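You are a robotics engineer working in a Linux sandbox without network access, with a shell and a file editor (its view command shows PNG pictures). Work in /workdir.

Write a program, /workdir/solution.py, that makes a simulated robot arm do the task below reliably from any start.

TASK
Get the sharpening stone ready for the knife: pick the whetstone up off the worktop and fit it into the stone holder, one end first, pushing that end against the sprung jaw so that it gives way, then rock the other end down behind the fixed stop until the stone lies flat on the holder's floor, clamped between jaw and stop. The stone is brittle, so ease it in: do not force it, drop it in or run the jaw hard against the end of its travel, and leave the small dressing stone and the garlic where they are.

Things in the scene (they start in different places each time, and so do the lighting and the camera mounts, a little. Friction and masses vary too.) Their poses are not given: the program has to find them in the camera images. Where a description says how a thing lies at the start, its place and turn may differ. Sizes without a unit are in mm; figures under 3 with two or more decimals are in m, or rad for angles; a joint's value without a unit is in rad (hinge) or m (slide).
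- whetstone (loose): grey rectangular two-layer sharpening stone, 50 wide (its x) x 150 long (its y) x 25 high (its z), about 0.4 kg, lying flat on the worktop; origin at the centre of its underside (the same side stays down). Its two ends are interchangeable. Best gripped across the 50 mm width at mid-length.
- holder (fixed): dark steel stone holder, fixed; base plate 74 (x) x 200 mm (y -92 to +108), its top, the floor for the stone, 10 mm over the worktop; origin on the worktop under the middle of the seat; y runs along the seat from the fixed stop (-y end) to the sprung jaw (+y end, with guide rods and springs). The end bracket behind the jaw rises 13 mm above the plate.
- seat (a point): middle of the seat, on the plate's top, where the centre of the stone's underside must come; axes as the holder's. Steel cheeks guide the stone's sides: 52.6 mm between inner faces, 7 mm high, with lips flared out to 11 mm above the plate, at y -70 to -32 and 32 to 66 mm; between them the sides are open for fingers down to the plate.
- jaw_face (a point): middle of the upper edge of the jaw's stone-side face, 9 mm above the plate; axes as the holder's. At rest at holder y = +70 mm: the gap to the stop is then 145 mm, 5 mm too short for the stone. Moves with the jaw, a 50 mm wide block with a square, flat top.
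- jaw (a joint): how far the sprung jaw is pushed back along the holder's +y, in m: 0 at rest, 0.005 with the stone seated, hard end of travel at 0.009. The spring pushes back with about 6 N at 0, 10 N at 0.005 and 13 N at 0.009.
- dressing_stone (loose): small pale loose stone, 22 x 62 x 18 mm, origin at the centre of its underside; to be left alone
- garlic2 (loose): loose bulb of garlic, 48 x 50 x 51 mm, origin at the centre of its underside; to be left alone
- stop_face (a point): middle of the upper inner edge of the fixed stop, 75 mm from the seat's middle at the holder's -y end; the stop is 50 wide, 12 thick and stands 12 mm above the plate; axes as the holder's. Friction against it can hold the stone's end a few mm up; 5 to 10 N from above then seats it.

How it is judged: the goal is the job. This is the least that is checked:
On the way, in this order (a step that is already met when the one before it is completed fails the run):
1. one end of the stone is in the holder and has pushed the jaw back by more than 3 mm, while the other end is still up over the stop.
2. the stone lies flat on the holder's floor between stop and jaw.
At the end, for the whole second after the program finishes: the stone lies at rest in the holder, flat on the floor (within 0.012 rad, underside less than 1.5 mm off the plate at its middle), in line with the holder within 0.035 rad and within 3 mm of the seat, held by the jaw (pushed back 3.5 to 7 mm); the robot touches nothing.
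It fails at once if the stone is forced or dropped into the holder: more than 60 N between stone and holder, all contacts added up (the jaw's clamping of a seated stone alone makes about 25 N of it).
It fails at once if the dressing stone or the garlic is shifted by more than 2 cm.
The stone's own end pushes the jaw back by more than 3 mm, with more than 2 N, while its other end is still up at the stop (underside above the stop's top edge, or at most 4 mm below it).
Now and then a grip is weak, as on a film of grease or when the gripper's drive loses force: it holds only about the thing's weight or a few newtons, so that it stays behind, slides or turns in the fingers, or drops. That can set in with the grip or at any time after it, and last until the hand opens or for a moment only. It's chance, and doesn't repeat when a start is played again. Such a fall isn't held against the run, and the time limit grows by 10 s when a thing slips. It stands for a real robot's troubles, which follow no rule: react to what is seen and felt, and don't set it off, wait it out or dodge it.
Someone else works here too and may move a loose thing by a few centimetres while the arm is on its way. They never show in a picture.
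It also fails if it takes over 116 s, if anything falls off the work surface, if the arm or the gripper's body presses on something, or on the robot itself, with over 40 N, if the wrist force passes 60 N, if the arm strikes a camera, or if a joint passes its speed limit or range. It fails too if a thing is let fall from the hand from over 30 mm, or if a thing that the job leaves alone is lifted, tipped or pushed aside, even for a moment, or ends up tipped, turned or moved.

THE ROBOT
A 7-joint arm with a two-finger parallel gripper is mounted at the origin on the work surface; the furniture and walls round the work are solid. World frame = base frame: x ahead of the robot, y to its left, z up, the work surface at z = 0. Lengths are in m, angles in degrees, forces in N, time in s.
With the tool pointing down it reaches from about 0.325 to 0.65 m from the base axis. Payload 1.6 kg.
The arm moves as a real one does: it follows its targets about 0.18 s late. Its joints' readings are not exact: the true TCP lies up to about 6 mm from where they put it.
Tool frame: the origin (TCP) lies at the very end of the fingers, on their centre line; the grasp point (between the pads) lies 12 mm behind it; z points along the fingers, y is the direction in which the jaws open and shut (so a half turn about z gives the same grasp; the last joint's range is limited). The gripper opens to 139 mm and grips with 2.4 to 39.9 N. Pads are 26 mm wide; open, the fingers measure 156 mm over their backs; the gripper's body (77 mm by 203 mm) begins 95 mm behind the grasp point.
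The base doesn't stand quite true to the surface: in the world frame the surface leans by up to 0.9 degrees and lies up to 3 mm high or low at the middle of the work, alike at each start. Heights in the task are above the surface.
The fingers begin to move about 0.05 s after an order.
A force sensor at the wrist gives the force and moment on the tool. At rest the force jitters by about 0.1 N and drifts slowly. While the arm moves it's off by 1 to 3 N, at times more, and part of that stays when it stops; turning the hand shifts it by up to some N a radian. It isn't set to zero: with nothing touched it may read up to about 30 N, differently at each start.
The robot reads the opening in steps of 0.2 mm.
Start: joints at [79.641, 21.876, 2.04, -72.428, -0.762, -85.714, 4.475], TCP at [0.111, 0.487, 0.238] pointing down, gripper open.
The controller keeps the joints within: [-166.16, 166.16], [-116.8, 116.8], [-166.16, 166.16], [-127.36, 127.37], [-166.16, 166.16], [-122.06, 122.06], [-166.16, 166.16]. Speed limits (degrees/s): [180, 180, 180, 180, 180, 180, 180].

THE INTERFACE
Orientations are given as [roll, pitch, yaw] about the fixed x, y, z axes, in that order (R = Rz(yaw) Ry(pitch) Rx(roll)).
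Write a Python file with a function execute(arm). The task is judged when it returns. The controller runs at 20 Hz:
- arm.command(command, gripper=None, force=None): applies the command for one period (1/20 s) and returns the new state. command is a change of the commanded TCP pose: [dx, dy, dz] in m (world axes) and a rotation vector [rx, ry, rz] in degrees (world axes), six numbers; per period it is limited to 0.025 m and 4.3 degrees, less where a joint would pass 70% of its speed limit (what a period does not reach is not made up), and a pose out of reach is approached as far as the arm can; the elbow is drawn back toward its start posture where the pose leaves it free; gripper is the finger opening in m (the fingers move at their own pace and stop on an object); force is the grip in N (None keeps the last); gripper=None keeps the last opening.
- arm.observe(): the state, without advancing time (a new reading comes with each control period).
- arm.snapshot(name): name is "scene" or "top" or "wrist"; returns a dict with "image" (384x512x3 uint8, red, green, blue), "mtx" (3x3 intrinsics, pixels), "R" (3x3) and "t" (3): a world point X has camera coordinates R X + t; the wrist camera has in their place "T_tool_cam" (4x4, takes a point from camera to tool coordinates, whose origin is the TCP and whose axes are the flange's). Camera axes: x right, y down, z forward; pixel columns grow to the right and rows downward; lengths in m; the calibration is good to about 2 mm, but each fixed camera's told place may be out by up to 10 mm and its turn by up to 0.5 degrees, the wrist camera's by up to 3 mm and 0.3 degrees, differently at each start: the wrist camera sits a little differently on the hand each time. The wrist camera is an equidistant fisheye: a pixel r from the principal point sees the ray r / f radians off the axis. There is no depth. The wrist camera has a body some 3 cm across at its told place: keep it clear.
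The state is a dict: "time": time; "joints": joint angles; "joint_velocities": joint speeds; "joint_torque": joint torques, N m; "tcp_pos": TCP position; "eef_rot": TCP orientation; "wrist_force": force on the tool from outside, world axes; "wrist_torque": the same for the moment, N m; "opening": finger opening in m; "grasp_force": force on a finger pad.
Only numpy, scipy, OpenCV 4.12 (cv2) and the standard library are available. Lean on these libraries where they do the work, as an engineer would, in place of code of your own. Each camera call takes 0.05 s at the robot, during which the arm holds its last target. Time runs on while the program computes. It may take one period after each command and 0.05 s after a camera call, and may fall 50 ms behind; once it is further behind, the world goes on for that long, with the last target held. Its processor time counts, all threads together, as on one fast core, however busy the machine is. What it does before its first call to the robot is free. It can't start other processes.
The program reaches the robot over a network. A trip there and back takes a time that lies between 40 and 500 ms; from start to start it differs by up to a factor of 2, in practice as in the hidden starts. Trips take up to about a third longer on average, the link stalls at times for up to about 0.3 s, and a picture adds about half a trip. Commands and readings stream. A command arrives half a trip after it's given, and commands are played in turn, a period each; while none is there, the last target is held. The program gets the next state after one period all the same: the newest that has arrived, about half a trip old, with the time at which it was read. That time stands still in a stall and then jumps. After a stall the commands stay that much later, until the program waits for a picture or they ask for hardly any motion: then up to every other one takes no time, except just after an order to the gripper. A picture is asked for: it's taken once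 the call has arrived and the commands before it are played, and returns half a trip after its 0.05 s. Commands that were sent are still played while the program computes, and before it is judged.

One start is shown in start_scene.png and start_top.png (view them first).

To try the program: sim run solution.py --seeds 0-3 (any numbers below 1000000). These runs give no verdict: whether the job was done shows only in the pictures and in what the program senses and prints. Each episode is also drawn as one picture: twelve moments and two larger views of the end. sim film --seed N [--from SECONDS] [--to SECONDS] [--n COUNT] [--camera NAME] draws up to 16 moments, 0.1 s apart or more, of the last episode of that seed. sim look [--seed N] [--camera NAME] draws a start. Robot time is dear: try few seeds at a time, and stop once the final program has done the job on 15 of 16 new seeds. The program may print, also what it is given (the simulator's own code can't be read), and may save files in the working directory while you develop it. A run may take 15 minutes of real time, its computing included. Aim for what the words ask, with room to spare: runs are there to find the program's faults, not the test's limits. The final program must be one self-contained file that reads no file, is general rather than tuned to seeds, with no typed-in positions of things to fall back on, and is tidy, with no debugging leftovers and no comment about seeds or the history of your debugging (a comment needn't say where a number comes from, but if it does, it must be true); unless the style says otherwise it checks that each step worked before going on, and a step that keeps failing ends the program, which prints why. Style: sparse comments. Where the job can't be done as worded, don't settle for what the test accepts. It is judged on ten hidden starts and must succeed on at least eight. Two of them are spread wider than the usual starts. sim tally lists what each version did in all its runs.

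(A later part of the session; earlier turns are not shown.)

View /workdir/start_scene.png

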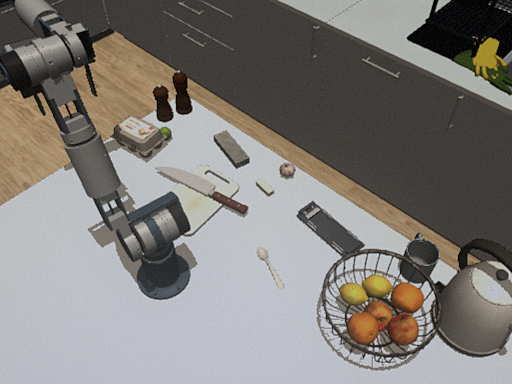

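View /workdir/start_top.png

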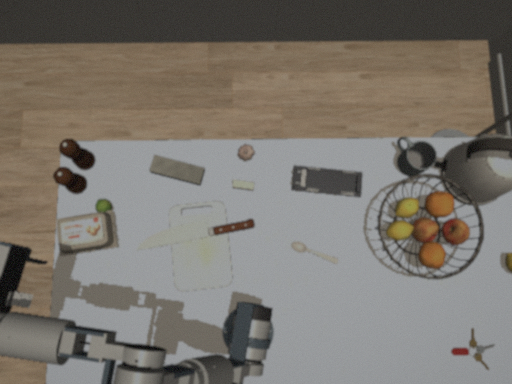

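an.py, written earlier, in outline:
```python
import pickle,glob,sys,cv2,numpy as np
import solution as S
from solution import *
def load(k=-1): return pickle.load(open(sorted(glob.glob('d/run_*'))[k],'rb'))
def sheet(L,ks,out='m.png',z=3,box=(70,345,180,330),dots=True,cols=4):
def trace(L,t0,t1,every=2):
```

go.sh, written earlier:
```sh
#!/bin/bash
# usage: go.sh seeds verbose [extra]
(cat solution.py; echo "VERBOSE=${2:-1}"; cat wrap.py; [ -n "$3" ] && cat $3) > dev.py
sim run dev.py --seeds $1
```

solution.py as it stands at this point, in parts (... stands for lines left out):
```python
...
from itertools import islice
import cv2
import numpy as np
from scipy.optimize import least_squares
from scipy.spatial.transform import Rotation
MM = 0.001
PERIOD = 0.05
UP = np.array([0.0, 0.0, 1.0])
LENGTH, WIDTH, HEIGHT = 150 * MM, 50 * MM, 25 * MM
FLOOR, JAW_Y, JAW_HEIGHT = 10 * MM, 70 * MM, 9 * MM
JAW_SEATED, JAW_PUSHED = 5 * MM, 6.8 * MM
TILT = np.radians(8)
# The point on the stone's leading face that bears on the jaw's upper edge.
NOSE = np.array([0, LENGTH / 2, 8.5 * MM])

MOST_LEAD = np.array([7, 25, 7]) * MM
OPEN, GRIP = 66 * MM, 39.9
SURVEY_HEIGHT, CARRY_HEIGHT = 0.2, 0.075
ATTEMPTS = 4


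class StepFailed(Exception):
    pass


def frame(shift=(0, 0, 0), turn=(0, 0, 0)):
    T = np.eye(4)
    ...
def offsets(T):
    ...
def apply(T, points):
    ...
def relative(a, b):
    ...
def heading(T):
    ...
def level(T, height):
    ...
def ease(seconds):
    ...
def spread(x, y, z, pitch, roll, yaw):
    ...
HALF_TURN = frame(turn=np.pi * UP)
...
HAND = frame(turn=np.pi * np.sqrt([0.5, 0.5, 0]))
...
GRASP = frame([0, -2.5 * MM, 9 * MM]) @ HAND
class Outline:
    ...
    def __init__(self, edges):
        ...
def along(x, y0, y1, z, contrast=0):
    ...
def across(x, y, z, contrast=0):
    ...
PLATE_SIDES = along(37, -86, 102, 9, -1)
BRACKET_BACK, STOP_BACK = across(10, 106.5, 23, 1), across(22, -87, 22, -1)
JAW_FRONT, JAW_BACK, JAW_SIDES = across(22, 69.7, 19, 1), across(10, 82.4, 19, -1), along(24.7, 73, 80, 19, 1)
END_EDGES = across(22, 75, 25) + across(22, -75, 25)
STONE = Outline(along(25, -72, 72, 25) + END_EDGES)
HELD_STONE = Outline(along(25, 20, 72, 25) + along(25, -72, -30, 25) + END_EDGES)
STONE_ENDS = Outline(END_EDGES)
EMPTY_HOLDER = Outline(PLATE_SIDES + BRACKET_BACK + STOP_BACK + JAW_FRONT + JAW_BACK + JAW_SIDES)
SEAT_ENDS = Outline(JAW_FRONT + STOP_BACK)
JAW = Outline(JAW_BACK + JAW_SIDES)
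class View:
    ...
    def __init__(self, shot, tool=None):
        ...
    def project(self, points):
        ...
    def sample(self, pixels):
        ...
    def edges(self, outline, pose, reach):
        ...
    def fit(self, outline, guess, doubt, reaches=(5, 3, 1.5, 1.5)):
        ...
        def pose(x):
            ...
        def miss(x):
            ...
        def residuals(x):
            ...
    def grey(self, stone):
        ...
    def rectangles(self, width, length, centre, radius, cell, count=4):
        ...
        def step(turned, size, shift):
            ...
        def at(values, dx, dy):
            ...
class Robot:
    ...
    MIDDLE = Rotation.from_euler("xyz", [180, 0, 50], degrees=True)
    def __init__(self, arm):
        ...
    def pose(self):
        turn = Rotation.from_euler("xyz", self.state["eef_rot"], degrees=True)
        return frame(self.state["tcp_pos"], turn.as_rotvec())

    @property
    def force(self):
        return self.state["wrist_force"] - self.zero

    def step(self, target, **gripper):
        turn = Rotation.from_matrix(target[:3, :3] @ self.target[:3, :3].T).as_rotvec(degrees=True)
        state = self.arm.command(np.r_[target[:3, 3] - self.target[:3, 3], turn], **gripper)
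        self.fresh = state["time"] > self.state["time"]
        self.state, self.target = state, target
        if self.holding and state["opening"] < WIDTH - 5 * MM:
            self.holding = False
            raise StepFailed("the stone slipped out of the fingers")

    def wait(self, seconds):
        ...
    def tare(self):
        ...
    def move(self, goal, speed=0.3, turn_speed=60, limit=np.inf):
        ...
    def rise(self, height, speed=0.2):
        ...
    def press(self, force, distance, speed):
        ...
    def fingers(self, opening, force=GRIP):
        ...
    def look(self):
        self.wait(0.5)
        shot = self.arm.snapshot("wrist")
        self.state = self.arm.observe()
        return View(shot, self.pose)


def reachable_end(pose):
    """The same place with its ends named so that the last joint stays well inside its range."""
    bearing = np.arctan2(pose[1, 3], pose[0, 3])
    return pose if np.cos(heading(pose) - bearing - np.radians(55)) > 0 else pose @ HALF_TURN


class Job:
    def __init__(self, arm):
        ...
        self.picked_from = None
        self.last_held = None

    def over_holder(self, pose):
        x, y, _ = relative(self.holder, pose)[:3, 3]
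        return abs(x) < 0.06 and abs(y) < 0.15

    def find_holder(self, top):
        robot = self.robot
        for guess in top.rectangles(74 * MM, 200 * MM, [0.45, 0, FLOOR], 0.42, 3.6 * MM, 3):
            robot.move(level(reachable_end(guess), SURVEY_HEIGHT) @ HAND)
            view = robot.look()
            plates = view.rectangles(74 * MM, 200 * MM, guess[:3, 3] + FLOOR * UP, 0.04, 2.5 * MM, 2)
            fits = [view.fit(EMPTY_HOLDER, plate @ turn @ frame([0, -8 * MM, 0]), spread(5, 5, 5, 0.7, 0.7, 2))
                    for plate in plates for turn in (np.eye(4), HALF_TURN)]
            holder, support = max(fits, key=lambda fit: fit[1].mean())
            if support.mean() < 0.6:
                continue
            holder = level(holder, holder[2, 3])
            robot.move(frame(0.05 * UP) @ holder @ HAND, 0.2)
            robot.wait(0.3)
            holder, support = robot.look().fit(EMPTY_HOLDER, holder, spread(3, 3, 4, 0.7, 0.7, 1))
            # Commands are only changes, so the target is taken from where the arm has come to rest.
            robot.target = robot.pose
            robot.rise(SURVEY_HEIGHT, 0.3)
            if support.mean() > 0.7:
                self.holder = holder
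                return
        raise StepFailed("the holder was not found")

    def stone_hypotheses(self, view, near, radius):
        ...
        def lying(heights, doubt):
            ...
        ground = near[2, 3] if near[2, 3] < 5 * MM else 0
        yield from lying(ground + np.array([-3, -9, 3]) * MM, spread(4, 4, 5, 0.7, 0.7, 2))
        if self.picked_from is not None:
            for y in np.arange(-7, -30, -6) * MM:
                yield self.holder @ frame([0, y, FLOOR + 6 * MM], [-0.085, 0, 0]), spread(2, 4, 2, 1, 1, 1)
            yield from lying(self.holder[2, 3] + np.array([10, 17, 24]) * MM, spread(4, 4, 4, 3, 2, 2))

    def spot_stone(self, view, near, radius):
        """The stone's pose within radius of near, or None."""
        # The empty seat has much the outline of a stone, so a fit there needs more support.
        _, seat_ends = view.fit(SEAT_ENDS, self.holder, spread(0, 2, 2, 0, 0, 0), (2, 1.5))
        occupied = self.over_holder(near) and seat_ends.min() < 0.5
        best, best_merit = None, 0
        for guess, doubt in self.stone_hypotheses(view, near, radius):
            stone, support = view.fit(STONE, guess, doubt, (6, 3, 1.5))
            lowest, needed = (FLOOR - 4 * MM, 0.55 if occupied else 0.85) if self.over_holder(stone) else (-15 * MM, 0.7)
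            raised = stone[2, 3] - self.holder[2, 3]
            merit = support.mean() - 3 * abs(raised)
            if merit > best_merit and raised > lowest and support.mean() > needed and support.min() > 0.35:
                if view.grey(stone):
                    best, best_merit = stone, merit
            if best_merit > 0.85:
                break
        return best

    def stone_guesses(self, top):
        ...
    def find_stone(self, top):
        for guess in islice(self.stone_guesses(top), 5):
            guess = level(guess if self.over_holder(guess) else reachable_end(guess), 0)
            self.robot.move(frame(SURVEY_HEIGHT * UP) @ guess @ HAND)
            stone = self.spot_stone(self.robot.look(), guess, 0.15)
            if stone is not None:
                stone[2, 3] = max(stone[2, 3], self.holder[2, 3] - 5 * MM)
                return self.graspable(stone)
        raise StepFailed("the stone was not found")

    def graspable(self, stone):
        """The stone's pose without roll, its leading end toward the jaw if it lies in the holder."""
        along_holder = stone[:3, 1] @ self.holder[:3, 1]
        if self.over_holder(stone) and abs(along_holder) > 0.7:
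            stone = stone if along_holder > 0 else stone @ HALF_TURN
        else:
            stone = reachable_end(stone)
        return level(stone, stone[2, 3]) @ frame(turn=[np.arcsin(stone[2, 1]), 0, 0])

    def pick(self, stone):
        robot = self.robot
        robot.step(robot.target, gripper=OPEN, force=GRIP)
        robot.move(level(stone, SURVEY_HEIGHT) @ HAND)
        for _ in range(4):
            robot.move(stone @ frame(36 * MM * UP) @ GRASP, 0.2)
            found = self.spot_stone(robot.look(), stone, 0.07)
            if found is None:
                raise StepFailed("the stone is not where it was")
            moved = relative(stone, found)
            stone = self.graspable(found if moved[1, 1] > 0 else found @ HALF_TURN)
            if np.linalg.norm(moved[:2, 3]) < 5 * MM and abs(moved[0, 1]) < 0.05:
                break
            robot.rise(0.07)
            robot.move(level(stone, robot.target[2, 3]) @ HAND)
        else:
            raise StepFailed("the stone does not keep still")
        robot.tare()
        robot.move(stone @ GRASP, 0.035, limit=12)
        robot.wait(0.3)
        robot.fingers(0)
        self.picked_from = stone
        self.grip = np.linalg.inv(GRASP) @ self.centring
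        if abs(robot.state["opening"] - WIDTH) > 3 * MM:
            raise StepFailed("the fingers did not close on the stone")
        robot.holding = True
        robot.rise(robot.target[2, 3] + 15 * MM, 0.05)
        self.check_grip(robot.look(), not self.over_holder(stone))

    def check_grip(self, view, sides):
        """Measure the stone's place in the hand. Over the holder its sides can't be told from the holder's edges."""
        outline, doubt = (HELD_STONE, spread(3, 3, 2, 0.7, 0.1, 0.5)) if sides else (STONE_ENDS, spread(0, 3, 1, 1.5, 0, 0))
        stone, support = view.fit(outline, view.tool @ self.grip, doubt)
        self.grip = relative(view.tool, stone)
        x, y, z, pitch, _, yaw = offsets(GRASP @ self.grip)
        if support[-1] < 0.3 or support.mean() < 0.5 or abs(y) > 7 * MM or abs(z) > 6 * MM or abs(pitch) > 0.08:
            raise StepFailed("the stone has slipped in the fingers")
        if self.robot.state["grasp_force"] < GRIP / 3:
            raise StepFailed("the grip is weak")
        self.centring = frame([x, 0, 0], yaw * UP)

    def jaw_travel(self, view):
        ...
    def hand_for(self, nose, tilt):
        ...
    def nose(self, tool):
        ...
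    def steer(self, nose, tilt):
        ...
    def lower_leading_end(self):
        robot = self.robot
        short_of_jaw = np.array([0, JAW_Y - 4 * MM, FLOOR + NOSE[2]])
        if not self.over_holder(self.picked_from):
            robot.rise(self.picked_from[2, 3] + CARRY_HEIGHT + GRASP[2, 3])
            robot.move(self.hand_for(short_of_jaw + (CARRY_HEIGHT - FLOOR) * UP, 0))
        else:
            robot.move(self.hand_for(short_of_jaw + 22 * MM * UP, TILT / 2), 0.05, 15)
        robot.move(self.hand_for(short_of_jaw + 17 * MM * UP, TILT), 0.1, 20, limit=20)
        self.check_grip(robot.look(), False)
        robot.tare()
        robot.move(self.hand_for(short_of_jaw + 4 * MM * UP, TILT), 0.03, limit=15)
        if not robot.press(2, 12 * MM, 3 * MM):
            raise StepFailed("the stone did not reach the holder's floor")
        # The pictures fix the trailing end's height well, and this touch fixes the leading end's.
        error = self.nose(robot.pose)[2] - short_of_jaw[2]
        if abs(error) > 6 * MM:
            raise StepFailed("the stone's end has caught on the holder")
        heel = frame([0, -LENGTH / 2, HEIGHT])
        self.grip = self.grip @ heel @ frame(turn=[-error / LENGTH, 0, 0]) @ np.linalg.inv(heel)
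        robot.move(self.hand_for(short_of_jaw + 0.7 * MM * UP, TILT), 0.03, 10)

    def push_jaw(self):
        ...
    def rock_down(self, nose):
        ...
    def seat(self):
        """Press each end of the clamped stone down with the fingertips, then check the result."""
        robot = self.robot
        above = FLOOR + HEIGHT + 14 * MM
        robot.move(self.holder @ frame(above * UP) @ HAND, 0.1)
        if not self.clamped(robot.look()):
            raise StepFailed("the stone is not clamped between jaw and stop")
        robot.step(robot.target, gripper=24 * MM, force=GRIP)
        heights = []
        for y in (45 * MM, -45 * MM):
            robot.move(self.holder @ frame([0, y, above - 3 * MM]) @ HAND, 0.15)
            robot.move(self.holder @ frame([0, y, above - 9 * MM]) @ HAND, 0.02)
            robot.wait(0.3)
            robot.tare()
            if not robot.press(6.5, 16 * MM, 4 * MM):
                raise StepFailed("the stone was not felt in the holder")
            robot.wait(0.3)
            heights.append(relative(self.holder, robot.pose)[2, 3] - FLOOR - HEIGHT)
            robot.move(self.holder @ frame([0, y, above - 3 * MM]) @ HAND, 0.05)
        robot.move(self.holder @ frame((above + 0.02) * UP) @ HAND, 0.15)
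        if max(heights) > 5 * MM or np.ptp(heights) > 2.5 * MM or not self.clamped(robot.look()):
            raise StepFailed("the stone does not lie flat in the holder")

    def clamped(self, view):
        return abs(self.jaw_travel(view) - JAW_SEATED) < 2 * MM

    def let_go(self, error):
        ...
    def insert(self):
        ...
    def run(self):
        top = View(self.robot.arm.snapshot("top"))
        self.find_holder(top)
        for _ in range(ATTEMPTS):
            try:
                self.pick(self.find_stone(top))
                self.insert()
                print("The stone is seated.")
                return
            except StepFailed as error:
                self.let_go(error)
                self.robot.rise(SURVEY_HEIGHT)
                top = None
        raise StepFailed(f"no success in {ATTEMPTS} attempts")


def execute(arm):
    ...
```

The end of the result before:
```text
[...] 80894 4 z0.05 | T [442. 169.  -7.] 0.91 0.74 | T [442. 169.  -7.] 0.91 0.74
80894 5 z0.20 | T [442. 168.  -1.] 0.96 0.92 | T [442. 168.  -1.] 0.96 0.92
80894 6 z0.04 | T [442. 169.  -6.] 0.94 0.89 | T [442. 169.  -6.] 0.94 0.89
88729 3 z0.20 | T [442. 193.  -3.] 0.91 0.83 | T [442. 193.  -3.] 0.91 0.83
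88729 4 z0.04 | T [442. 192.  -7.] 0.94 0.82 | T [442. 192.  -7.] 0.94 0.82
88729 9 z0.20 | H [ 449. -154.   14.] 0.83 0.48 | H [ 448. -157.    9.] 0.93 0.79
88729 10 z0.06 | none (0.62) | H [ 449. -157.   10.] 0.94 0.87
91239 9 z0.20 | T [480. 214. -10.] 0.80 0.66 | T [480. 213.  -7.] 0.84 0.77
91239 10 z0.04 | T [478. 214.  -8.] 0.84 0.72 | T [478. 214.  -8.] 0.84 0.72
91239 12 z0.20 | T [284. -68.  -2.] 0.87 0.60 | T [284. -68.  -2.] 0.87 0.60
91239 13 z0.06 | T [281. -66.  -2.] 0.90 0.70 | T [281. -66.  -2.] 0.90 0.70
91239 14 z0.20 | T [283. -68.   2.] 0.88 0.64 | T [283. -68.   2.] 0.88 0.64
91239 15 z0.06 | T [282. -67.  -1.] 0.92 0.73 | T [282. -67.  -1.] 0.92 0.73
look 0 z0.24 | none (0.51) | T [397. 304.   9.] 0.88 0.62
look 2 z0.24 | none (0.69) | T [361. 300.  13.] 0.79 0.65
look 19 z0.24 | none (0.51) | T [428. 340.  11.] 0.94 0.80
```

```bash
cd /workdir; python3 - <<'E'
s=open('solution.py').read()
def rep(a,b):
    global s
    assert s.count(a)==1,a
    s=s.replace(a,b)
rep("abs(x) < 0.06 and abs(y) < 0.15","abs(x) < 0.06 and -0.115 < y < 0.13")
rep('''        if not self.over_holder(self.picked_from):
            robot.rise(self.picked_from[2, 3] + CARRY_HEIGHT + GRASP[2, 3])
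            robot.move(self.hand_for(short_of_jaw + (CARRY_HEIGHT - FLOOR) * UP, 0))
        else:
            robot.move(self.hand_for(short_of_jaw + 22 * MM * UP, TILT / 2), 0.05, 15)
''','''        if self.in_line(self.picked_from):
            robot.move(self.hand_for(short_of_jaw + 22 * MM * UP, TILT / 2), 0.05, 15)
        else:
            robot.rise(self.picked_from[2, 3] + CARRY_HEIGHT + GRASP[2, 3])
            robot.move(self.hand_for(short_of_jaw + (CARRY_HEIGHT - FLOOR) * UP, 0))
''')
rep('''    def find_holder''','''    def in_line(self, pose):
        return self.over_holder(pose) and pose[:3, 1] @ self.holder[:3, 1] > 0.95

    def find_holder''')
rep('''        along_holder = stone[:3, 1] @ self.holder[:3, 1]
        if self.over_holder(stone) and abs(along_holder) > 0.7:
            stone = stone if along_holder > 0 else stone @ HALF_TURN
        else:
            stone = reachable_end(stone)
''','''        stone = next(filter(self.in_line, (stone, stone @ HALF_TURN)), reachable_end(stone))
''')
rep("guess = level(guess if self.over_holder(guess) else reachable_end(guess), 0)","guess = level(self.graspable(guess), 0)")
open('solution.py','w').write(s)
E
cat > inj.sh <<'E'
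(echo "PHASE,AFTER,DROP='$2',$3,$4"; cat inj.tpl) > inj.py; ./go.sh $1 1 inj.py | grep -v "EMPTY.* 0\.  " | cut -c1-170
E
bash inj.sh 11 fingers 1 0; bash inj.sh 52 rock_down 18 0; bash inj.sh 68 rock_down 40 0; bash inj.sh 70 lower_leading_end 62 1
```

```text
seed 11: ran (80.13 s, 1.42 s of it while the program computed)
  peaks (forces smoothed over 0.04 s; joint_speed as a share of its limit): {'wrist_N': 12.51, 'joint_speed': 0.32}
  printed:
    view 1 t=5.3 err [ 2.52 -0.01  1.15] F [-0.15 -0.01  0.06] op 138.7 v 2.53
        EMPTY_HOLDER [ 455.31 -221.46   -3.92   -0.82    0.22  -14.12] [0.98 0.98 0.92 0.85 0.98 0.97 0.99 0.98]
    view 2 t=7.8 err [1.69 0.13 0.42] F [ 0.08 -0.15  0.24] op 138.7 v 0.96
        EMPTY_HOLDER [ 455.33 -220.96   -4.59   -0.97    0.44  -14.09] [0.97 0.98 0.8  0.79 0.99 0.98 0.99 0.96]
    view 3 t=12.3 err [ 1.57 -2.51  0.92] F [ 0.93 -0.1   0.42] op 138.7 v 1.60
        SEAT_ENDS [ 0.   -0.43  0.53  0.    0.    0.  ] [0.09 0.  ]
        STONE [446.49 312.81  -6.87   0.01   0.06  48.19] [0.99 0.92 0.96 0.99]
    view 4 t=15.1 err [-0.19 -0.36  0.65] F [0.78 0.37 0.33] op 66.1 v 0.73
        SEAT_ENDS [0. 0. 0. 0. 0. 0.] [0. 0.]
        STONE [445.4  312.81 -10.15  -0.19   0.05  48.21] [0.98 0.96 0.98 0.99]
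    INJECT 17.2667
    view 5 t=19.4 err [ 0.16 -0.11  0.81] F [ 0.17 -0.   -4.58] op 49.9 v 0.18
        HELD_STONE [ 0.31 -0.52 -1.63 -1.32 -0.   -0.01] [0.95 0.98 0.97 0.95 0.96 0.93]
    view 6 t=24.2 err [-0.35 -0.15 -0.53] F [-0.8  -0.1  -4.48] op 49.9 v 1.45
        STONE_ENDS [ 0.31 -0.75 -1.64 -1.25 -0.   -0.01] [0.98 0.94]
    view 7 t=32.6 err [0.73 0.17 1.19] F [-0.69 -4.81  5.57] op 50.1 v 0.11
        JAW [-0.23  1.15  0.    0.    0.    0.  ] [0.98 0.96 0.94]
    At 33 s the stone does not hold the jaw back.
    view 8 t=37.0 err [0.29 0.16 0.8 ] F [-0.07 -0.44  3.82] op 66.1 v 0.24
        JAW [-0.14  0.42  0.    0.    0.    0.  ] [1.   1.   0.99]
    At 37 s the stone is not clamped between jaw and stop.
    view 9 t=40.3 err [ 0.29 -0.01  0.9 ] F [-0.18 -0.34  4.05] op 66.1 v 0.09
        SEAT_ENDS [0.   0.37 2.16 0.   0.   0.  ] [1.   0.83]
        STONE [  2.18  -4.15  20.68  -0.41  -0.67 179.73] [0.95 0.46 0.71 0.97]
        STONE [  2.17  -4.11  20.91  -0.44  -0.79 179.67] [0.94 0.46 0.72 0.96]
        STONE [ 1.16 -6.75 13.75 -5.55  0.21 -0.17] [0.94 0.84 0.99 0.7 ]
        STONE [  1.2   -7.02  12.65   0.24   9.58 179.59] [0.87 0.95 0.65 0.99]
        STONE [  1.37   5.98   7.91   0.07   2.41 179.92] [0.94 0.9  0.   0.97]
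        STONE [  2.25  -4.37  20.34  -0.75   0.3  179.73] [0.95 0.45 0.74 0.98]
        STONE [  2.41  -3.83  22.03  -0.92  -1.23 179.76] [0.95 0.51 0.75 0.97]
    view 10 t=43.5 err [ 0.29 -0.21  1.02] F [-0.05 -0.1   4.11] op 66.1 v 0.10
        SEAT_ENDS [ 0.   -0.26 -0.06  0.    0.    0.  ] [1.   0.08]
        STONE [ 0.76 -6.49 14.8  -6.82  0.04  0.3 ] [0.8  0.88 0.99 0.92]
    view 11 t=47.8 err [-0.07  0.01  0.8 ] F [ 0.01  0.11 -4.06] op 49.8 v 0.16
        STONE_ENDS [ 0.31  2.1   0.18 -0.76  0.   -0.01] [0.97 0.98]
    view 12 t=49.5 err [-0.2  -1.09  1.44] F [ 0.09  0.24 -3.96] op 49.8 v 0.34
        STONE_ENDS [ 0.31  3.15  0.5  -1.81  0.   -0.01] [0.47 0.96]
    view 13 t=60.2 err [-2.03 -9.68  3.19] F [ -1.6  -11.41   2.94] op 49.8 v 0.04
        JAW [-0.22  6.09  0.    0.    0.    0.  ] [0.99 0.98 0.98]
    view 14 t=67.7 err [ 0.18 -0.04  0.8 ] F [-0.06 -0.36  3.9 ] op 66.1 v 0.04
        JAW [0.02 5.56 0.   0.   0.   0.  ] [1.   0.95 0.96]
    view 15 t=78.7 err [-0.2  -0.89  0.8 ] F [ 0.21  0.29 -0.  ] op 24.0 v 0.43
        JAW [0.08 5.55 0.   0.   0.   0.  ] [0.99 0.99 0.99]
    The stone is seated.
seed 11 drawn, picture: /workdir/pics/film_13_11.png
1 run
seed 52: ran (87.88 s, 2.08 s of it while the program computed)
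  peaks (forces smoothed over 0.04 s; joint_speed as a share of its limit): {'wrist_N': 13.88, 'joint_speed': 0.34}
  printed:
    view 1 t=3.6 err [2.14 0.54 1.06] F [-0.19  0.18 -0.32] op 138.7 v 0.51
        EMPTY_HOLDER [428.34 297.53  -9.53  -0.84   0.07 -18.66] [0.98 0.96 0.84 0.96 0.98 0.98 1.   0.98]
    view 2 t=6.2 err [1.79 0.19 1.05] F [-0.06  0.02 -0.15] op 138.7 v 0.32
        EMPTY_HOLDER [428.16 297.36 -11.56  -1.54   0.44 -18.7 ] [0.97 0.97 0.97 0.96 0.94 0.43 0.92 0.99]
    view 3 t=11.6 err [ 0.4  -0.1   0.16] F [ 0.22  0.42 -0.08] op 138.7 v 1.87
        SEAT_ENDS [ 0.  0.  0.  0. -0.  0.] [0. 0.]
        STONE [ 449.4  -260.13   -3.38   -0.     -0.01   24.11] [0.97 0.68 0.99 0.99]
    view 4 t=18.5 err [-0.79  0.45 -0.33] F [ 0.27  0.1  -0.2 ] op 66.1 v 0.65
        SEAT_ENDS [ 0.  0.  0.  0. -0.  0.] [0. 0.]
        STONE [ 450.48 -264.4    -7.45   -1.26   -0.26   24.1 ] [0.96 0.72 0.98 0.5 ]
        STONE [ 450.5  -264.44   -7.59   -1.33   -0.26   24.1 ] [0.96 0.73 0.98 0.49]
        STONE [ 450.43 -264.34   -7.25   -1.16   -0.23   24.1 ] [0.95 0.71 0.98 0.52]
    view 5 t=23.3 err [ 0.05 -0.04  0.22] F [-0.02 -0.07 -4.14] op 49.9 v 0.21
        HELD_STONE [-0.96 -0.12  1.74  0.43  0.    0.06] [0.98 0.69 0.98 0.94 0.97 0.95]
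    view 6 t=28.3 err [ 0.55 -0.24  0.51] F [-0.25  0.11 -3.98] op 49.9 v 0.39
        STONE_ENDS [-0.96 -1.06  1.51  1.3   0.    0.06] [0.95 0.77]
    view 7 t=37.0 err [  0.23 -13.67   1.53] F [ -4.47 -10.5    4.52] op 49.8 v 0.04
        JAW [-0.19  7.28  0.    0.   -0.    0.  ] [0.97 0.22 0.98]
    INJECT 37.8083
    view 8 t=43.8 err [ 0.07 -0.05  0.15] F [-0.08  0.02  3.64] op 66.1 v 0.06
        JAW [-0.07  0.94  0.    0.   -0.    0.  ] [1.   0.97 0.8 ]
    At 44 s the stone is not clamped between jaw and stop.
    view 9 t=47.4 err [ 0.08 -0.11  0.23] F [ 0.22 -0.07  3.84] op 66.1 v 0.08
        SEAT_ENDS [-0.    0.16 -0.    0.   -0.    0.  ] [0.99 0.  ]
        STONE [  0.02 -14.06  11.15  -0.24  -1.8  179.28] [0.96 0.9  0.03 0.96]
        STONE [  0.01 -14.11  10.22  -0.25  -1.78 179.3 ] [0.96 0.91 0.01 0.96]
        STONE [  0.28 -14.01  21.29  -0.14  -1.6  178.66] [0.87 0.58 0.71 0.88]
        STONE [ 0.02 -6.77 12.79 -4.59 -0.02 -0.65] [0.9  0.9  0.98 0.03]
        STONE [ -0.09 -16.76  14.21  -5.19   0.02  -0.64] [0.91 0.89 0.96 0.75]
        STONE [ -0.09 -16.83  14.04  -5.3    0.01  -0.64] [0.91 0.89 0.96 0.74]
        STONE [ -0.08 -16.89  13.89  -5.39   0.01  -0.64] [0.91 0.89 0.95 0.74]
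        STONE [ -0.22 -16.92  13.42   0.49   8.23 179.12] [0.89 0.92 0.69 0.94]
        STONE [ -0.21 -16.74  14.01   0.45   7.73 179.14] [0.89 0.92 0.72 0.95]
        STONE [ -0.24 -16.5   14.73   0.52   6.93 179.15] [0.88 0.91 0.73 0.95]
    view 10 t=50.8 err [ 0.27 -0.09  0.34] F [0.21 0.   3.88] op 66.1 v 0.06
        SEAT_ENDS [-0.    0.26 -0.02  0.   -0.    0.  ] [0.96 0.  ]
        STONE [ -0.34 -16.31  15.23  -6.1   -0.26  -0.81] [0.88 0.76 0.92 0.91]
        STONE [ -0.4  -16.36  15.15  -6.14  -0.23  -0.89] [0.91 0.76 0.91 0.91]
        STONE [ -0.33 -16.52  14.83  -0.65  10.01 178.79] [0.77 0.92 0.91 0.91]
        STONE [ -0.3  -16.41  15.05  -0.79   9.79 178.82] [0.77 0.91 0.92 0.91]
        STONE [ -0.3  -16.32  15.24  -0.82   9.58 178.83] [0.76 0.91 0.92 0.91]
    view 11 t=55.6 err [-0.14  0.13  0.18] F [ 0.04  0.   -3.76] op 49.8 v 0.06
        STONE_ENDS [-0.96  0.14 -0.12  0.37  0.    0.06] [0.92 0.86]
    view 12 t=57.5 err [ 0.5  -0.64  0.28] F [-0.05 -0.16 -3.68] op 49.8 v 0.35
        STONE_ENDS [-0.96  0.16 -0.13  0.41  0.    0.06] [0.95 0.81]
    view 13 t=67.2 err [ -1.31 -14.27   0.14] F [ -4.85 -10.71   2.3 ] op 49.8 v 0.05
        JAW [-0.26  7.19 -0.    0.   -0.    0.  ] [0.98 0.25 0.99]
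    view 14 t=76.9 err [ 0.13 -0.16  0.17] F [0.05 0.29 3.86] op 66.1 v 0.04
        JAW [-0.1   6.35 -0.    0.   -0.    0.  ] [0.99 0.93 0.93]
    view 15 t=86.4 err [ 0.31 -0.4   0.23] F [-0.15  0.29 -0.11] op 24.0 v 0.31
        JAW [-0.46  6.18  0.    0.   -0.    0.  ] [1.   0.99 0.98]
    The stone is seated.
seed 52 drawn, picture: /workdir/pics/film_14_52.png
1 run
seed 68: ran (56.27 s, 0.75 s of it while the program computed)
  peaks (forces smoothed over 0.04 s; joint_speed as a share of its limit): {'wrist_N': 12.45, 'joint_speed': 0.45}; upsets: ['whetstone was moved 26 mm at 10.8 s']
  printed:
    view 1 t=5.2 err [2.09 0.13 1.36] F [-0.01  0.08 -0.12] op 138.7 v 1.83
        EMPTY_HOLDER [ 448.3  -145.73   -1.42   -0.41    0.04    1.84] [0.98 0.98 0.95 0.99 0.99 0.98 0.99 0.96]
    view 2 t=7.6 err [1.53 0.15 0.05] F [ 0.21  0.22 -0.13] op 138.7 v 0.70
        EMPTY_HOLDER [ 447.68 -145.26   -3.81   -0.93    0.35    1.95] [0.96 0.98 0.98 0.98 0.97 0.85 1.   0.97]
    view 3 t=12.1 err [ 0.55 -0.44  1.42] F [-0.13 -0.26 -0.15] op 138.7 v 0.58
        SEAT_ENDS [ 0.    0.26 -0.3   0.   -0.    0.  ] [0.84 0.  ]
        STONE [437.73 373.03   5.27   0.29   0.73 110.99] [0.92 0.96 0.89 0.99]
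    view 4 t=14.8 err [ 0.71 -0.44  1.45] F [-0.35 -0.52 -0.05] op 65.9 v 0.35
        SEAT_ENDS [ 0.   -0.08  0.16  0.   -0.    0.  ] [0.04 0.  ]
        STONE [437.96 374.27  -5.85  -0.63  -0.72 111.21] [0.35 0.85 0.84 0.98]
        STONE [437.88 374.2   -6.15  -0.52  -0.57 111.2 ] [0.31 0.85 0.84 0.99]
        STONE [438.01 374.3   -5.69  -0.71  -0.79 111.21] [0.37 0.85 0.83 0.98]
    view 5 t=19.7 err [ 0.3  -0.17  1.15] F [ 0.09 -0.11 -4.53] op 49.8 v 0.07
        HELD_STONE [-0.72 -1.4  -3.57 -1.02 -0.01 -0.07] [0.98 0.72 0.94 0.42 1.   0.95]
    view 6 t=24.6 err [ 0.15 -0.65  1.25] F [ 0.36  0.48 -4.5 ] op 49.8 v 0.71
        STONE_ENDS [-0.72 -1.42 -3.63 -0.84 -0.01 -0.07] [0.89 0.98]
    view 7 t=32.3 err [ -0.13 -11.63   4.61] F [ -1.29 -11.43   1.92] op 49.8 v 0.11
        JAW [ 0.31  6.33 -0.    0.   -0.    0.  ] [1.   0.93 0.97]
    INJECT 34.2833
    view 8 t=43.7 err [ 0.16 -0.35  1.16] F [-0.08  0.08  4.23] op 66.1 v 0.21
        JAW [ 0.43  5.1  -0.    0.   -0.    0.  ] [1.   0.99 1.  ]
    view 9 t=54.8 err [ 0.16 -0.75  1.15] F [-0.09  0.15 -0.07] op 24.0 v 0.39
        JAW [ 0.31  5.49 -0.    0.   -0.    0.  ] [1.   0.99 0.99]
    The stone is seated.
seed 68 drawn, picture: /workdir/pics/film_15_68.png
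1 run
seed 70: ran (71.74 s, 1.79 s of it while the program computed)
  peaks (forces smoothed over 0.04 s; joint_speed as a share of its limit): {'wrist_N': 14.63, 'joint_speed': 0.35}; upsets: ['whetstone was moved 34 mm at 11.5 s']
  printed:
    view 1 t=5.4 err [2.16 0.12 1.36] F [ 0.07 -0.04 -0.35] op 138.7 v 2.16
        EMPTY_HOLDER [ 384.68 -225.46   -0.57   -0.31   -0.02  -19.48] [0.99 0.97 0.9  0.99 0.98 0.99 1.   0.97]
    view 2 t=8.1 err [1.85 0.09 0.97] F [ 0.21 -0.12 -0.21] op 138.7 v 0.86
        EMPTY_HOLDER [ 385.23 -225.27   -1.99   -0.94    0.18  -19.39] [0.98 0.98 0.94 0.85 0.97 0.88 0.98 0.99]
    view 3 t=12.8 err [ 0.17 -0.78  0.33] F [ 0.42  0.14 -0.15] op 138.7 v 0.79
        SEAT_ENDS [ 0.  0.  0.  0.  0. -0.] [0. 0.]
        STONE [435.1  297.65  -2.73   0.2   -0.66 164.04] [0.97 0.97 0.97 0.99]
    view 4 t=15.5 err [-0.15 -0.12  0.21] F [ 0.03 -0.06 -0.03] op 66.1 v 0.30
        SEAT_ENDS [ 0.  0.  0.  0.  0. -0.] [0. 0.]
        STONE [433.82 294.98  -7.83   0.25   1.   164.05] [0.98 0.96 0.99 1.  ]
    view 5 t=20.1 err [-0.18 -0.22  0.27] F [-0.09 -0.09 -3.49] op 49.8 v 0.21
        HELD_STONE [-3.14  0.39 -0.51 -0.37  0.   -0.08] [0.96 0.98 0.97 0.98 1.   0.99]
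    INJECT 23.1583
    At 24 s the stone slipped out of the fingers.
    view 6 t=27.9 err [0.61 0.07 0.33] F [ 0.3  -0.03  0.09] op 66.1 v 0.47
        SEAT_ENDS [-0.   -0.37 -0.02  0.    0.   -0.  ] [1.   0.06]
        STONE [ -1.67  -5.88  24.19  -0.1   -0.19 179.2 ] [0.53 0.83 0.86 0.95]
        STONE [-1.28 -8.03 19.02 -5.64 -0.34 -1.22] [0.84 0.35 0.92 0.94]
        STONE [-1.27 -8.14 18.72 -5.79 -0.32 -1.25] [0.84 0.37 0.89 0.94]
        STONE [ -1.13  -8.66  17.7   -0.47  11.23 178.02] [0.54 0.79 0.95 0.83]
        STONE [ -1.27  -7.09  21.55  -1.2    5.09 178.88] [0.25 0.83 0.96 0.96]
        STONE [ -1.48  -4.61  29.08  -1.63  -3.94 179.66] [0.55 0.79 0.93 0.98]
    view 7 t=31.2 err [0.19 0.03 0.4 ] F [ 0.09  0.09 -0.11] op 66.1 v 0.18
        SEAT_ENDS [ 0.    0.08  0.    0.    0.   -0.  ] [0.99 0.  ]
        STONE [-1.07 -7.59 17.78 -5.62 -0.18 -0.69] [0.84 0.35 0.96 0.99]
        STONE [ -1.05 -10.59  13.23  -5.93   0.19  -1.3 ] [0.85 0.76 0.98 0.98]
    view 8 t=33.9 err [-0.3  -0.57  0.3 ] F [ 0.35 -0.1   0.11] op 66.1 v 0.45
        SEAT_ENDS [-0.    1.02 -0.1   0.    0.   -0.  ] [0.99 0.  ]
        STONE [-0.47 -6.32 15.58 -8.46 -0.03 -1.01] [0.71 0.75 0.79 0.97]
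        STONE [ -0.55 -10.24  13.04  -5.79   0.01  -1.08] [0.81 0.85 0.99 0.99]
    view 9 t=38.5 err [-0.59  0.26  0.15] F [-0.13 -0.17 -3.62] op 49.8 v 0.42
        STONE_ENDS [-3.14 -0.56 -0.03  0.18 -0.   -0.08] [0.97 0.99]
    view 10 t=40.3 err [-0.46 -0.87  0.47] F [-0.11 -0.22 -3.54] op 49.8 v 0.40
        STONE_ENDS [-3.14 -0.55 -0.03  0.16 -0.   -0.08] [0.98 0.99]
    view 11 t=49.7 err [-5.35 -9.21  2.9 ] F [ -2.67 -10.92  -0.93] op 49.8 v 0.04
        JAW [-0.19  6.08  0.    0.    0.   -0.  ] [1.   1.   0.99]
    view 12 t=58.9 err [0.06 0.02 0.25] F [-0.09  0.32  3.56] op 66.1 v 0.03
        JAW [-0.    5.06  0.    0.    0.   -0.  ] [1.   0.95 0.95]
    view 13 t=70.3 err [-0.07 -0.54  0.3 ] F [-0.07 -0.05  0.08] op 24.0 v 0.41
        JAW [-0.23  5.37  0.    0.    0.   -0.  ] [0.99 0.88 0.96]
    The stone is seated.
seed 70 drawn, picture: /workdir/pics/film_16_70.png
1 run
```

```bash
cd /workdir; sim film --seed 68 --from 15 --to 21 --n 4 --camera top; cp pics/part_0_68.png a.png 2>/dev/null; ls -t pics | head -3;  python3 -c "
from an import *
L=load(-2)
sheet(L,[3,4,5],z=1,box=(0,331,0,512),cols=3,dots=False)
for s,T,z,w in L['states'][::3]:
    if 14<s['time']<22: print('%.1f'%s['time'],w,s['tcp_pos']*1e3,s['wrist_force']-z,s['joints'][6].round())
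"
```

View /workdir/m.png

View /workdir/pics/film_15_68.png

```text
picture: /workdir/pics/part_1_68.png
part_1_68.png
film_16_70.png
film_15_68.png
14.1 ('pick', 420) [436.82 371.85  60.14] [ 0.2  -0.07 -0.6 ] 23.0
14.3 ('pick', 420) [436.58 371.99  53.12] [-0.23 -0.14 -0.41] 23.0
15.1 ('pick', 431) [436.11 372.44  51.56] [-0.18 -0.48  0.18] 24.0
15.2 ('pick', 432) [436.06 372.51  51.55] [-0.12 -0.05 -0.14] 24.0
15.4 ('pick', 432) [436.02 372.56  51.53] [-0.18 -0.01 -0.14] 24.0
15.5 ('pick', 432) [435.95 372.6   51.47] [ 0.12 -0.11 -0.03] 24.0
15.7 ('pick', 432) [436.16 372.44  51.22] [ 0.1   0.1  -0.18] 24.0
15.8 ('pick', 432) [436.27 372.36  49.95] [-0.09 -0.   -0.14] 24.0
16.0 ('pick', 432) [436.36 372.26  47.46] [ 0.13  0.13 -0.03] 24.0
16.1 ('pick', 432) [436.47 372.18  43.98] [-0.1  -0.02 -0.19] 24.0
16.3 ('pick', 432) [436.52 372.21  39.76] [-0.19 -0.17 -0.16] 24.0
16.4 ('pick', 432) [436.13 372.74  35.57] [ 0.06  0.44 -0.25] 24.0
16.6 ('pick', 432) [436.1  372.8   30.06] [ 0.12  0.32 -0.37] 24.0
16.7 ('pick', 432) [436.05 372.9   24.98] [0.38 0.13 0.12] 24.0
16.9 ('pick', 432) [436.   373.01  20.02] [-0.18 -0.14 -0.26] 24.0
17.0 ('pick', 432) [435.98 373.09  15.4 ] [ 0.39 -0.11 -0.12] 24.0
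17.2 ('pick', 432) [435.97 373.15  11.35] [ 0.11  0.05 -0.31] 24.0
17.3 ('pick', 433) [435.96 373.2    8.09] [ 0.13  0.27 -0.35] 24.0
17.5 ('pick', 433) [435.95 373.24   5.85] [-0.05  0.14 -0.28] 24.0
17.6 ('pick', 434) [435.96 373.26   4.81] [ 0.17 -0.22 -0.35] 24.0
17.8 ('pick', 434) [436.   373.27   4.61] [ 0.06 -0.19 -0.16] 24.0
17.9 ('pick', 434) [436.02 373.25   4.57] [-0.12 -0.2   0.  ] 24.0
18.1 ('pick', 434) [436.06 373.12   4.56] [ 0.09 -0.13  0.15] 24.0
18.2 ('pick', 434) [436.06 373.12   4.56] [ 0.14 -0.34 -0.12] 24.0
18.4 ('pick', 440) [436.06 373.12   4.56] [-0.05 -0.47 -0.01] 24.0
18.5 ('pick', 440) [436.06 373.12   4.56] [ 0.14 -0.38  0.2 ] 24.0
18.7 ('pick', 440) [436.06 373.12   4.56] [-0.17 -0.18  0.37] 24.0
18.8 ('pick', 441) [436.06 373.11   4.56] [ 0.23 -0.02  0.03] 24.0
19.0 ('pick', 441) [432.17 370.33   6.48] [-0.85 -0.8  -4.5 ] 24.0
19.1 ('pick', 441) [434.03 372.34  13.79] [-0.04  0.22 -4.55] 24.0
19.3 ('pick', 441) [434.94 373.11  17.88] [ 0.1  -0.24 -4.47] 24.0
19.9 ('lower_leading_end', 488) [435.91 373.19  19.48] [ 0.1  -0.05 -4.58] 24.0
20.0 ('lower_leading_end', 488) [435.93 373.19  19.51] [ 0.02 -0.13 -4.69] 24.0
20.2 ('lower_leading_end', 488) [435.52 372.93  21.96] [ 0.26 -0.11 -5.49] 24.0
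20.2 ('lower_leading_end', 489) [435.47 372.9   22.42] [ 0.14 -0.33 -5.83] 24.0
20.5 ('lower_leading_end', 489) [436.95 373.89  59.15] [-0.03  0.29 -3.54] 24.0
20.6 ('lower_leading_end', 489) [435.83 373.18  66.9 ] [-0.8  -0.04 -5.02] 24.0
20.8 ('lower_leading_end', 489) [436.14 373.39  75.69] [-0.18 -0.05 -4.05] 24.0
20.9 ('lower_leading_end', 489) [436.49 372.    79.96] [ 0.38  0.26 -4.46] 23.0
21.1 ('lower_leading_end', 489) [436.1  360.55  80.33] [ 0.05  0.24 -5.04] 21.0
21.2 ('lower_leading_end', 489) [436.8  340.34  80.53] [-0.07  0.65 -4.43] 17.0
21.4 ('lower_leading_end', 489) [437.67 313.79  80.98] [ 0.24 -0.02 -3.93] 11.0
21.5 ('lower_leading_end', 489) [438.97 283.37  81.49] [ 1.23  0.91 -3.84] 5.0
21.7 ('lower_leading_end', 489) [440.39 246.4   82.05] [-0.02  0.13 -3.91] -4.0
21.8 ('lower_leading_end', 489) [441.79 203.57  82.62] [ 0.62  0.74 -4.68] -14.0
22.0 ('lower_leading_end', 489) [443.06 162.85  83.13] [ 0.29 -0.2  -3.69] -24.0
```

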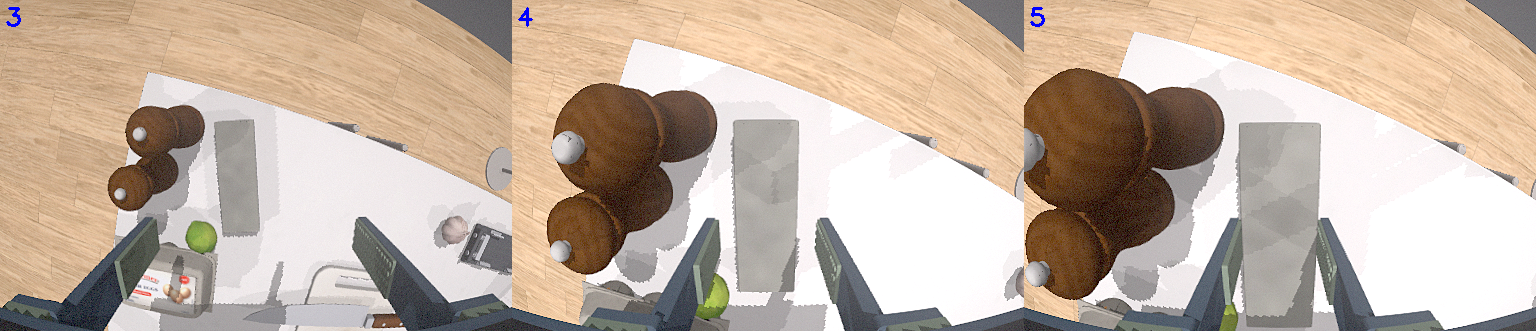

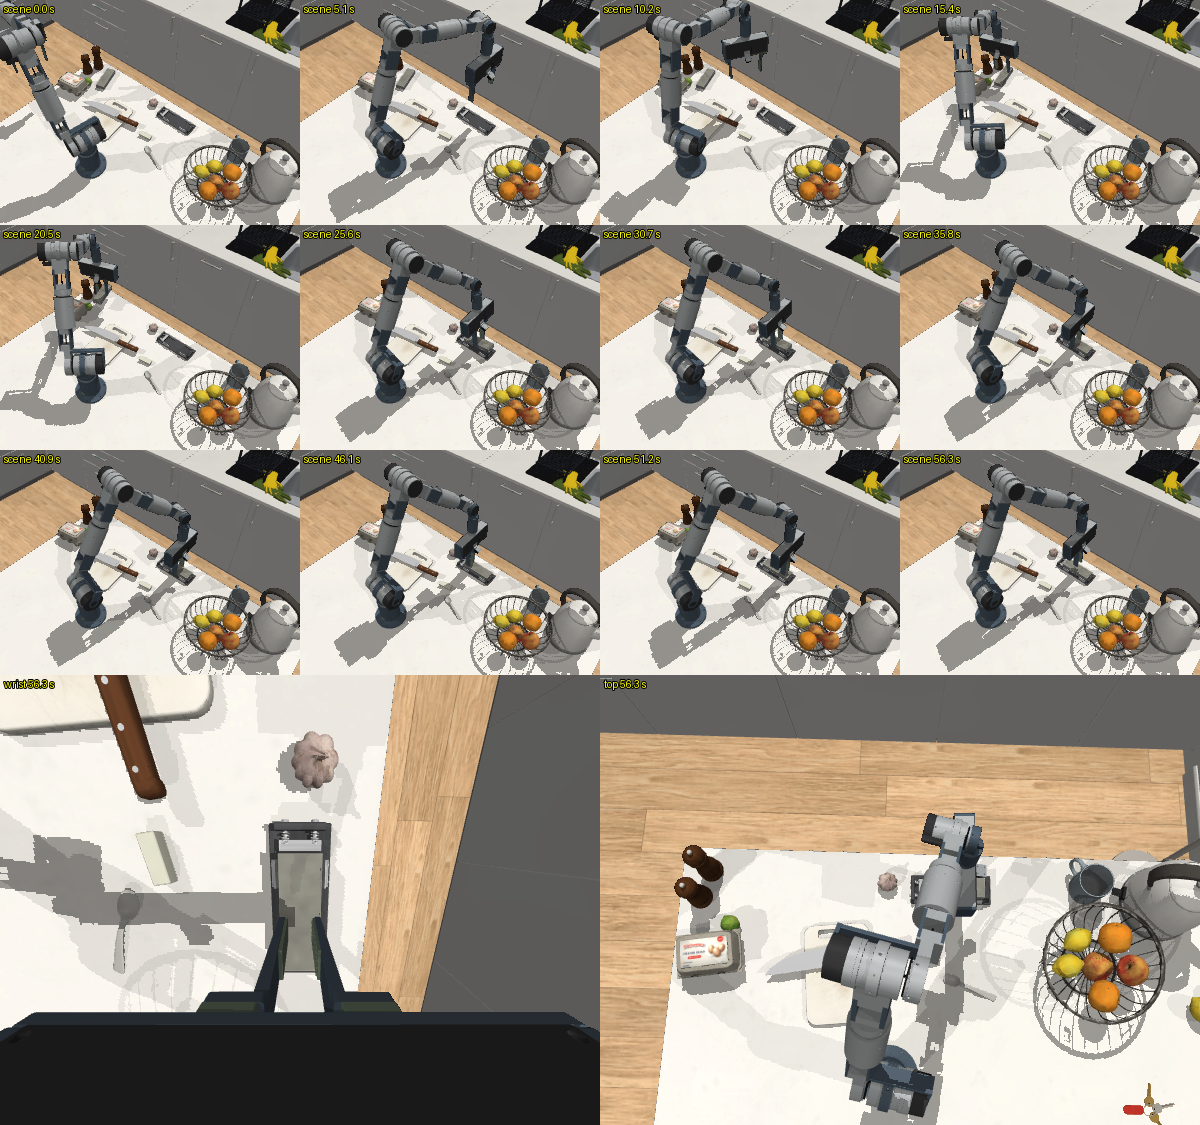

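```bash
cd /workdir; python3 - <<'E'
s=open('solution.py').read()
def rep(a,b):
    global s
    assert s.count(a)==1,a
    s=s.replace(a,b)
a=s.index("def reachable_end"); b=s.index("class Job")
s=s[:a]+s[b:]
rep('''    def step(self, target, **gripper):''','''    def nearer_end(self, pose):
        """The same place, its ends named for the least turn that keeps the last joint well inside its range."""
        def cost(option):
            beyond = np.cos(heading(option) - np.arctan2(pose[1, 3], pose[0, 3]) - np.radians(45)) < -0.2
            return beyond, -option[:3, 1] @ self.target[:3, 0]

        return min(pose, pose @ HALF_TURN, key=cost)

    def step(self, target, **gripper):''')
rep("level(reachable_end(guess), SURVEY_HEIGHT)","level(robot.nearer_end(guess), SURVEY_HEIGHT)")
rep("HALF_TURN)), reachable_end(stone))","HALF_TURN)), self.robot.nearer_end(stone))")
rep('''            moved = relative(stone, found)
            stone = self.graspable(found if moved[1, 1] > 0 else found @ HALF_TURN)
            if np.linalg.norm(moved[:2, 3]) < 5 * MM and abs(moved[0, 1]) < 0.05:
                break
            robot.rise(0.07)
''','''            before, stone = stone, self.graspable(found)
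            moved = offsets(relative(before, stone))
            if np.linalg.norm(moved[:2]) < 5 * MM and abs(moved[5]) < 0.06:
                break
            robot.rise(0.08)
''')
rep('''            lowest, needed = (FLOOR - 4 * MM, 0.55 if occupied else 0.85) if self.over_holder(stone) else (-15 * MM, 0.7)
''','''            if self.over_holder(stone):
                lowest, needed = FLOOR - 4 * MM, 0.55 if occupied else 0.85
            else:
                lowest, needed = -15 * MM, table_support
''')
rep("def spot_stone(self, view, near, radius):","def spot_stone(self, view, near, radius, table_support):")
rep("guess, 0.15)","guess, 0.15, 0.7)")
rep("stone, 0.07)","stone, 0.07, 0.62)")
rep("support.min() > 0.35:","support.min() > 0.25:")
rep("abs(z) > 6 * MM","abs(z) > 7.5 * MM")
rep("holder, spread(3, 3, 4, 0.7, 0.7, 1))","holder, spread(3, 3, 4, 0.4, 0.4, 1))")
rep("max(heights) > 5 * MM or np.ptp(heights) > 2.5 * MM","max(heights) > 6.5 * MM or np.ptp(heights) > 2.5 * MM")
rep("return abs(self.jaw_travel(view) - JAW_SEATED) < 2 * MM","return 3 * MM < self.jaw_travel(view) < 7.5 * MM")
rep("ATTEMPTS = 4","ATTEMPTS, LAST_START = 6, 100")
rep('''                top = None
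        raise StepFailed(f"no success in {ATTEMPTS} attempts")''','''                top = None
            if self.robot.state["time"] > LAST_START:
                raise StepFailed("there is no time for another attempt")
        raise StepFailed(f"no success in {ATTEMPTS} attempts")''')
open('solution.py','w').write(s)
E
cat > summ.py <<'E'
from an import *
def summ(f):
    L=pickle.load(open(f,'rb')); H=L['views'][-1][3]; St=L['states']
    pose=lambda s:frame(s['tcp_pos'],Rotation.from_euler('xyz',s['eef_rot'],degrees=True).as_rotvec())
    P=np.array([relative(H,pose(s))[:3,3]*1e3 for s,*_ in St]); F=np.array([H[:3,:3].T@(s['wrist_force']-z) for s,T,z,w in St]); W=np.array([w[0] for *_,w in St])
    h=[P[(W=='seat')&(abs(P[:,1]-y)<3)][:,2].min()-35 for y in (45,-45)]
    g=L['views'][-1][4]; A=[relative(H,pose(s)@g) for s,*_ in St]; N=np.array([apply(a,NOSE)*1e3 for a in A]); E=np.array([apply(a,[0,-.075,0])*1e3 for a in A])
    st=np.nonzero(W=='steer')[0]; rd=np.nonzero(W=='rock_down')[0]; last=rd[-1]; st=st[st>last-420]
    c=[i for i in st if F[i,1]<-4 and N[i,1]>67][0]; x=[i for i in range(c,last) if E[i,2]<22][0]
    print(H[:2,3],'heights',np.array(h),'contact %.1f max %.1f atstop %.1f'%(N[c,1],N[c:last-25,1].max()-N[c,1],N[x,1]-N[c,1]),'x',np.array([N[x,0],E[x,0]]),'Fmax',np.abs(F[c:x]).max(0).round(1),'j7 %.0f'%max(abs(s['joints'][6]) for s,*_ in St),'jaw',np.array([relative(H,T)[1,3]*1e3 for k,n,T,s in L['fits'] if n=='JAW']).round(1))
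for f in sorted(glob.glob('d/run_*'))[-int(sys.argv[1]):]:
    try: summ(f)
    except Exception as e: print(f,e)
E
python3 summ.py 6
```

```text
[ 0.45 -0.15] heights [-0.05 -0.53] contact 68.5 max 6.9 atstop 6.7 x [-0.01 -0.82] Fmax [ 1.9 11.8  2. ] j7 122 jaw [-0.2  0.3  5.9  5.2  5.4]
[ 0.41 -0.11] heights [-1.86 -3.35] contact 69.1 max 7.1 atstop 6.8 x [-0.88 -0.33] Fmax [ 1.9 12.6  4.8] j7 97 jaw [6.5 5.3 5.8]
[ 0.46 -0.22] heights [1.32 0.51] contact 73.3 max 7.0 atstop 6.6 x [ 0.32 -0.85] Fmax [ 1.9 11.9  4.4] j7 106 jaw [1.1 0.4 6.1 5.6 5.5]
[0.43 0.3 ] heights [3.47 2.22] contact 68.8 max 7.9 atstop 7.8 x [0.58 0.92] Fmax [ 2.4 13.7  6.7] j7 140 jaw [7.3 0.9 7.2 6.4 6.2]
[ 0.45 -0.15] heights [ 0.02 -0.75] contact 68.9 max 19.5 atstop 6.6 x [-0.22 -0.74] Fmax [ 2.  11.8  2.4] j7 111 jaw [6.3 5.1 5.5]
[ 0.39 -0.23] heights [-0.81 -1.5 ] contact 68.2 max 7.3 atstop 6.7 x [-0.62 -0.98] Fmax [ 1.3 12.1  4.3] j7 104 jaw [6.1 5.1 5.4]
```

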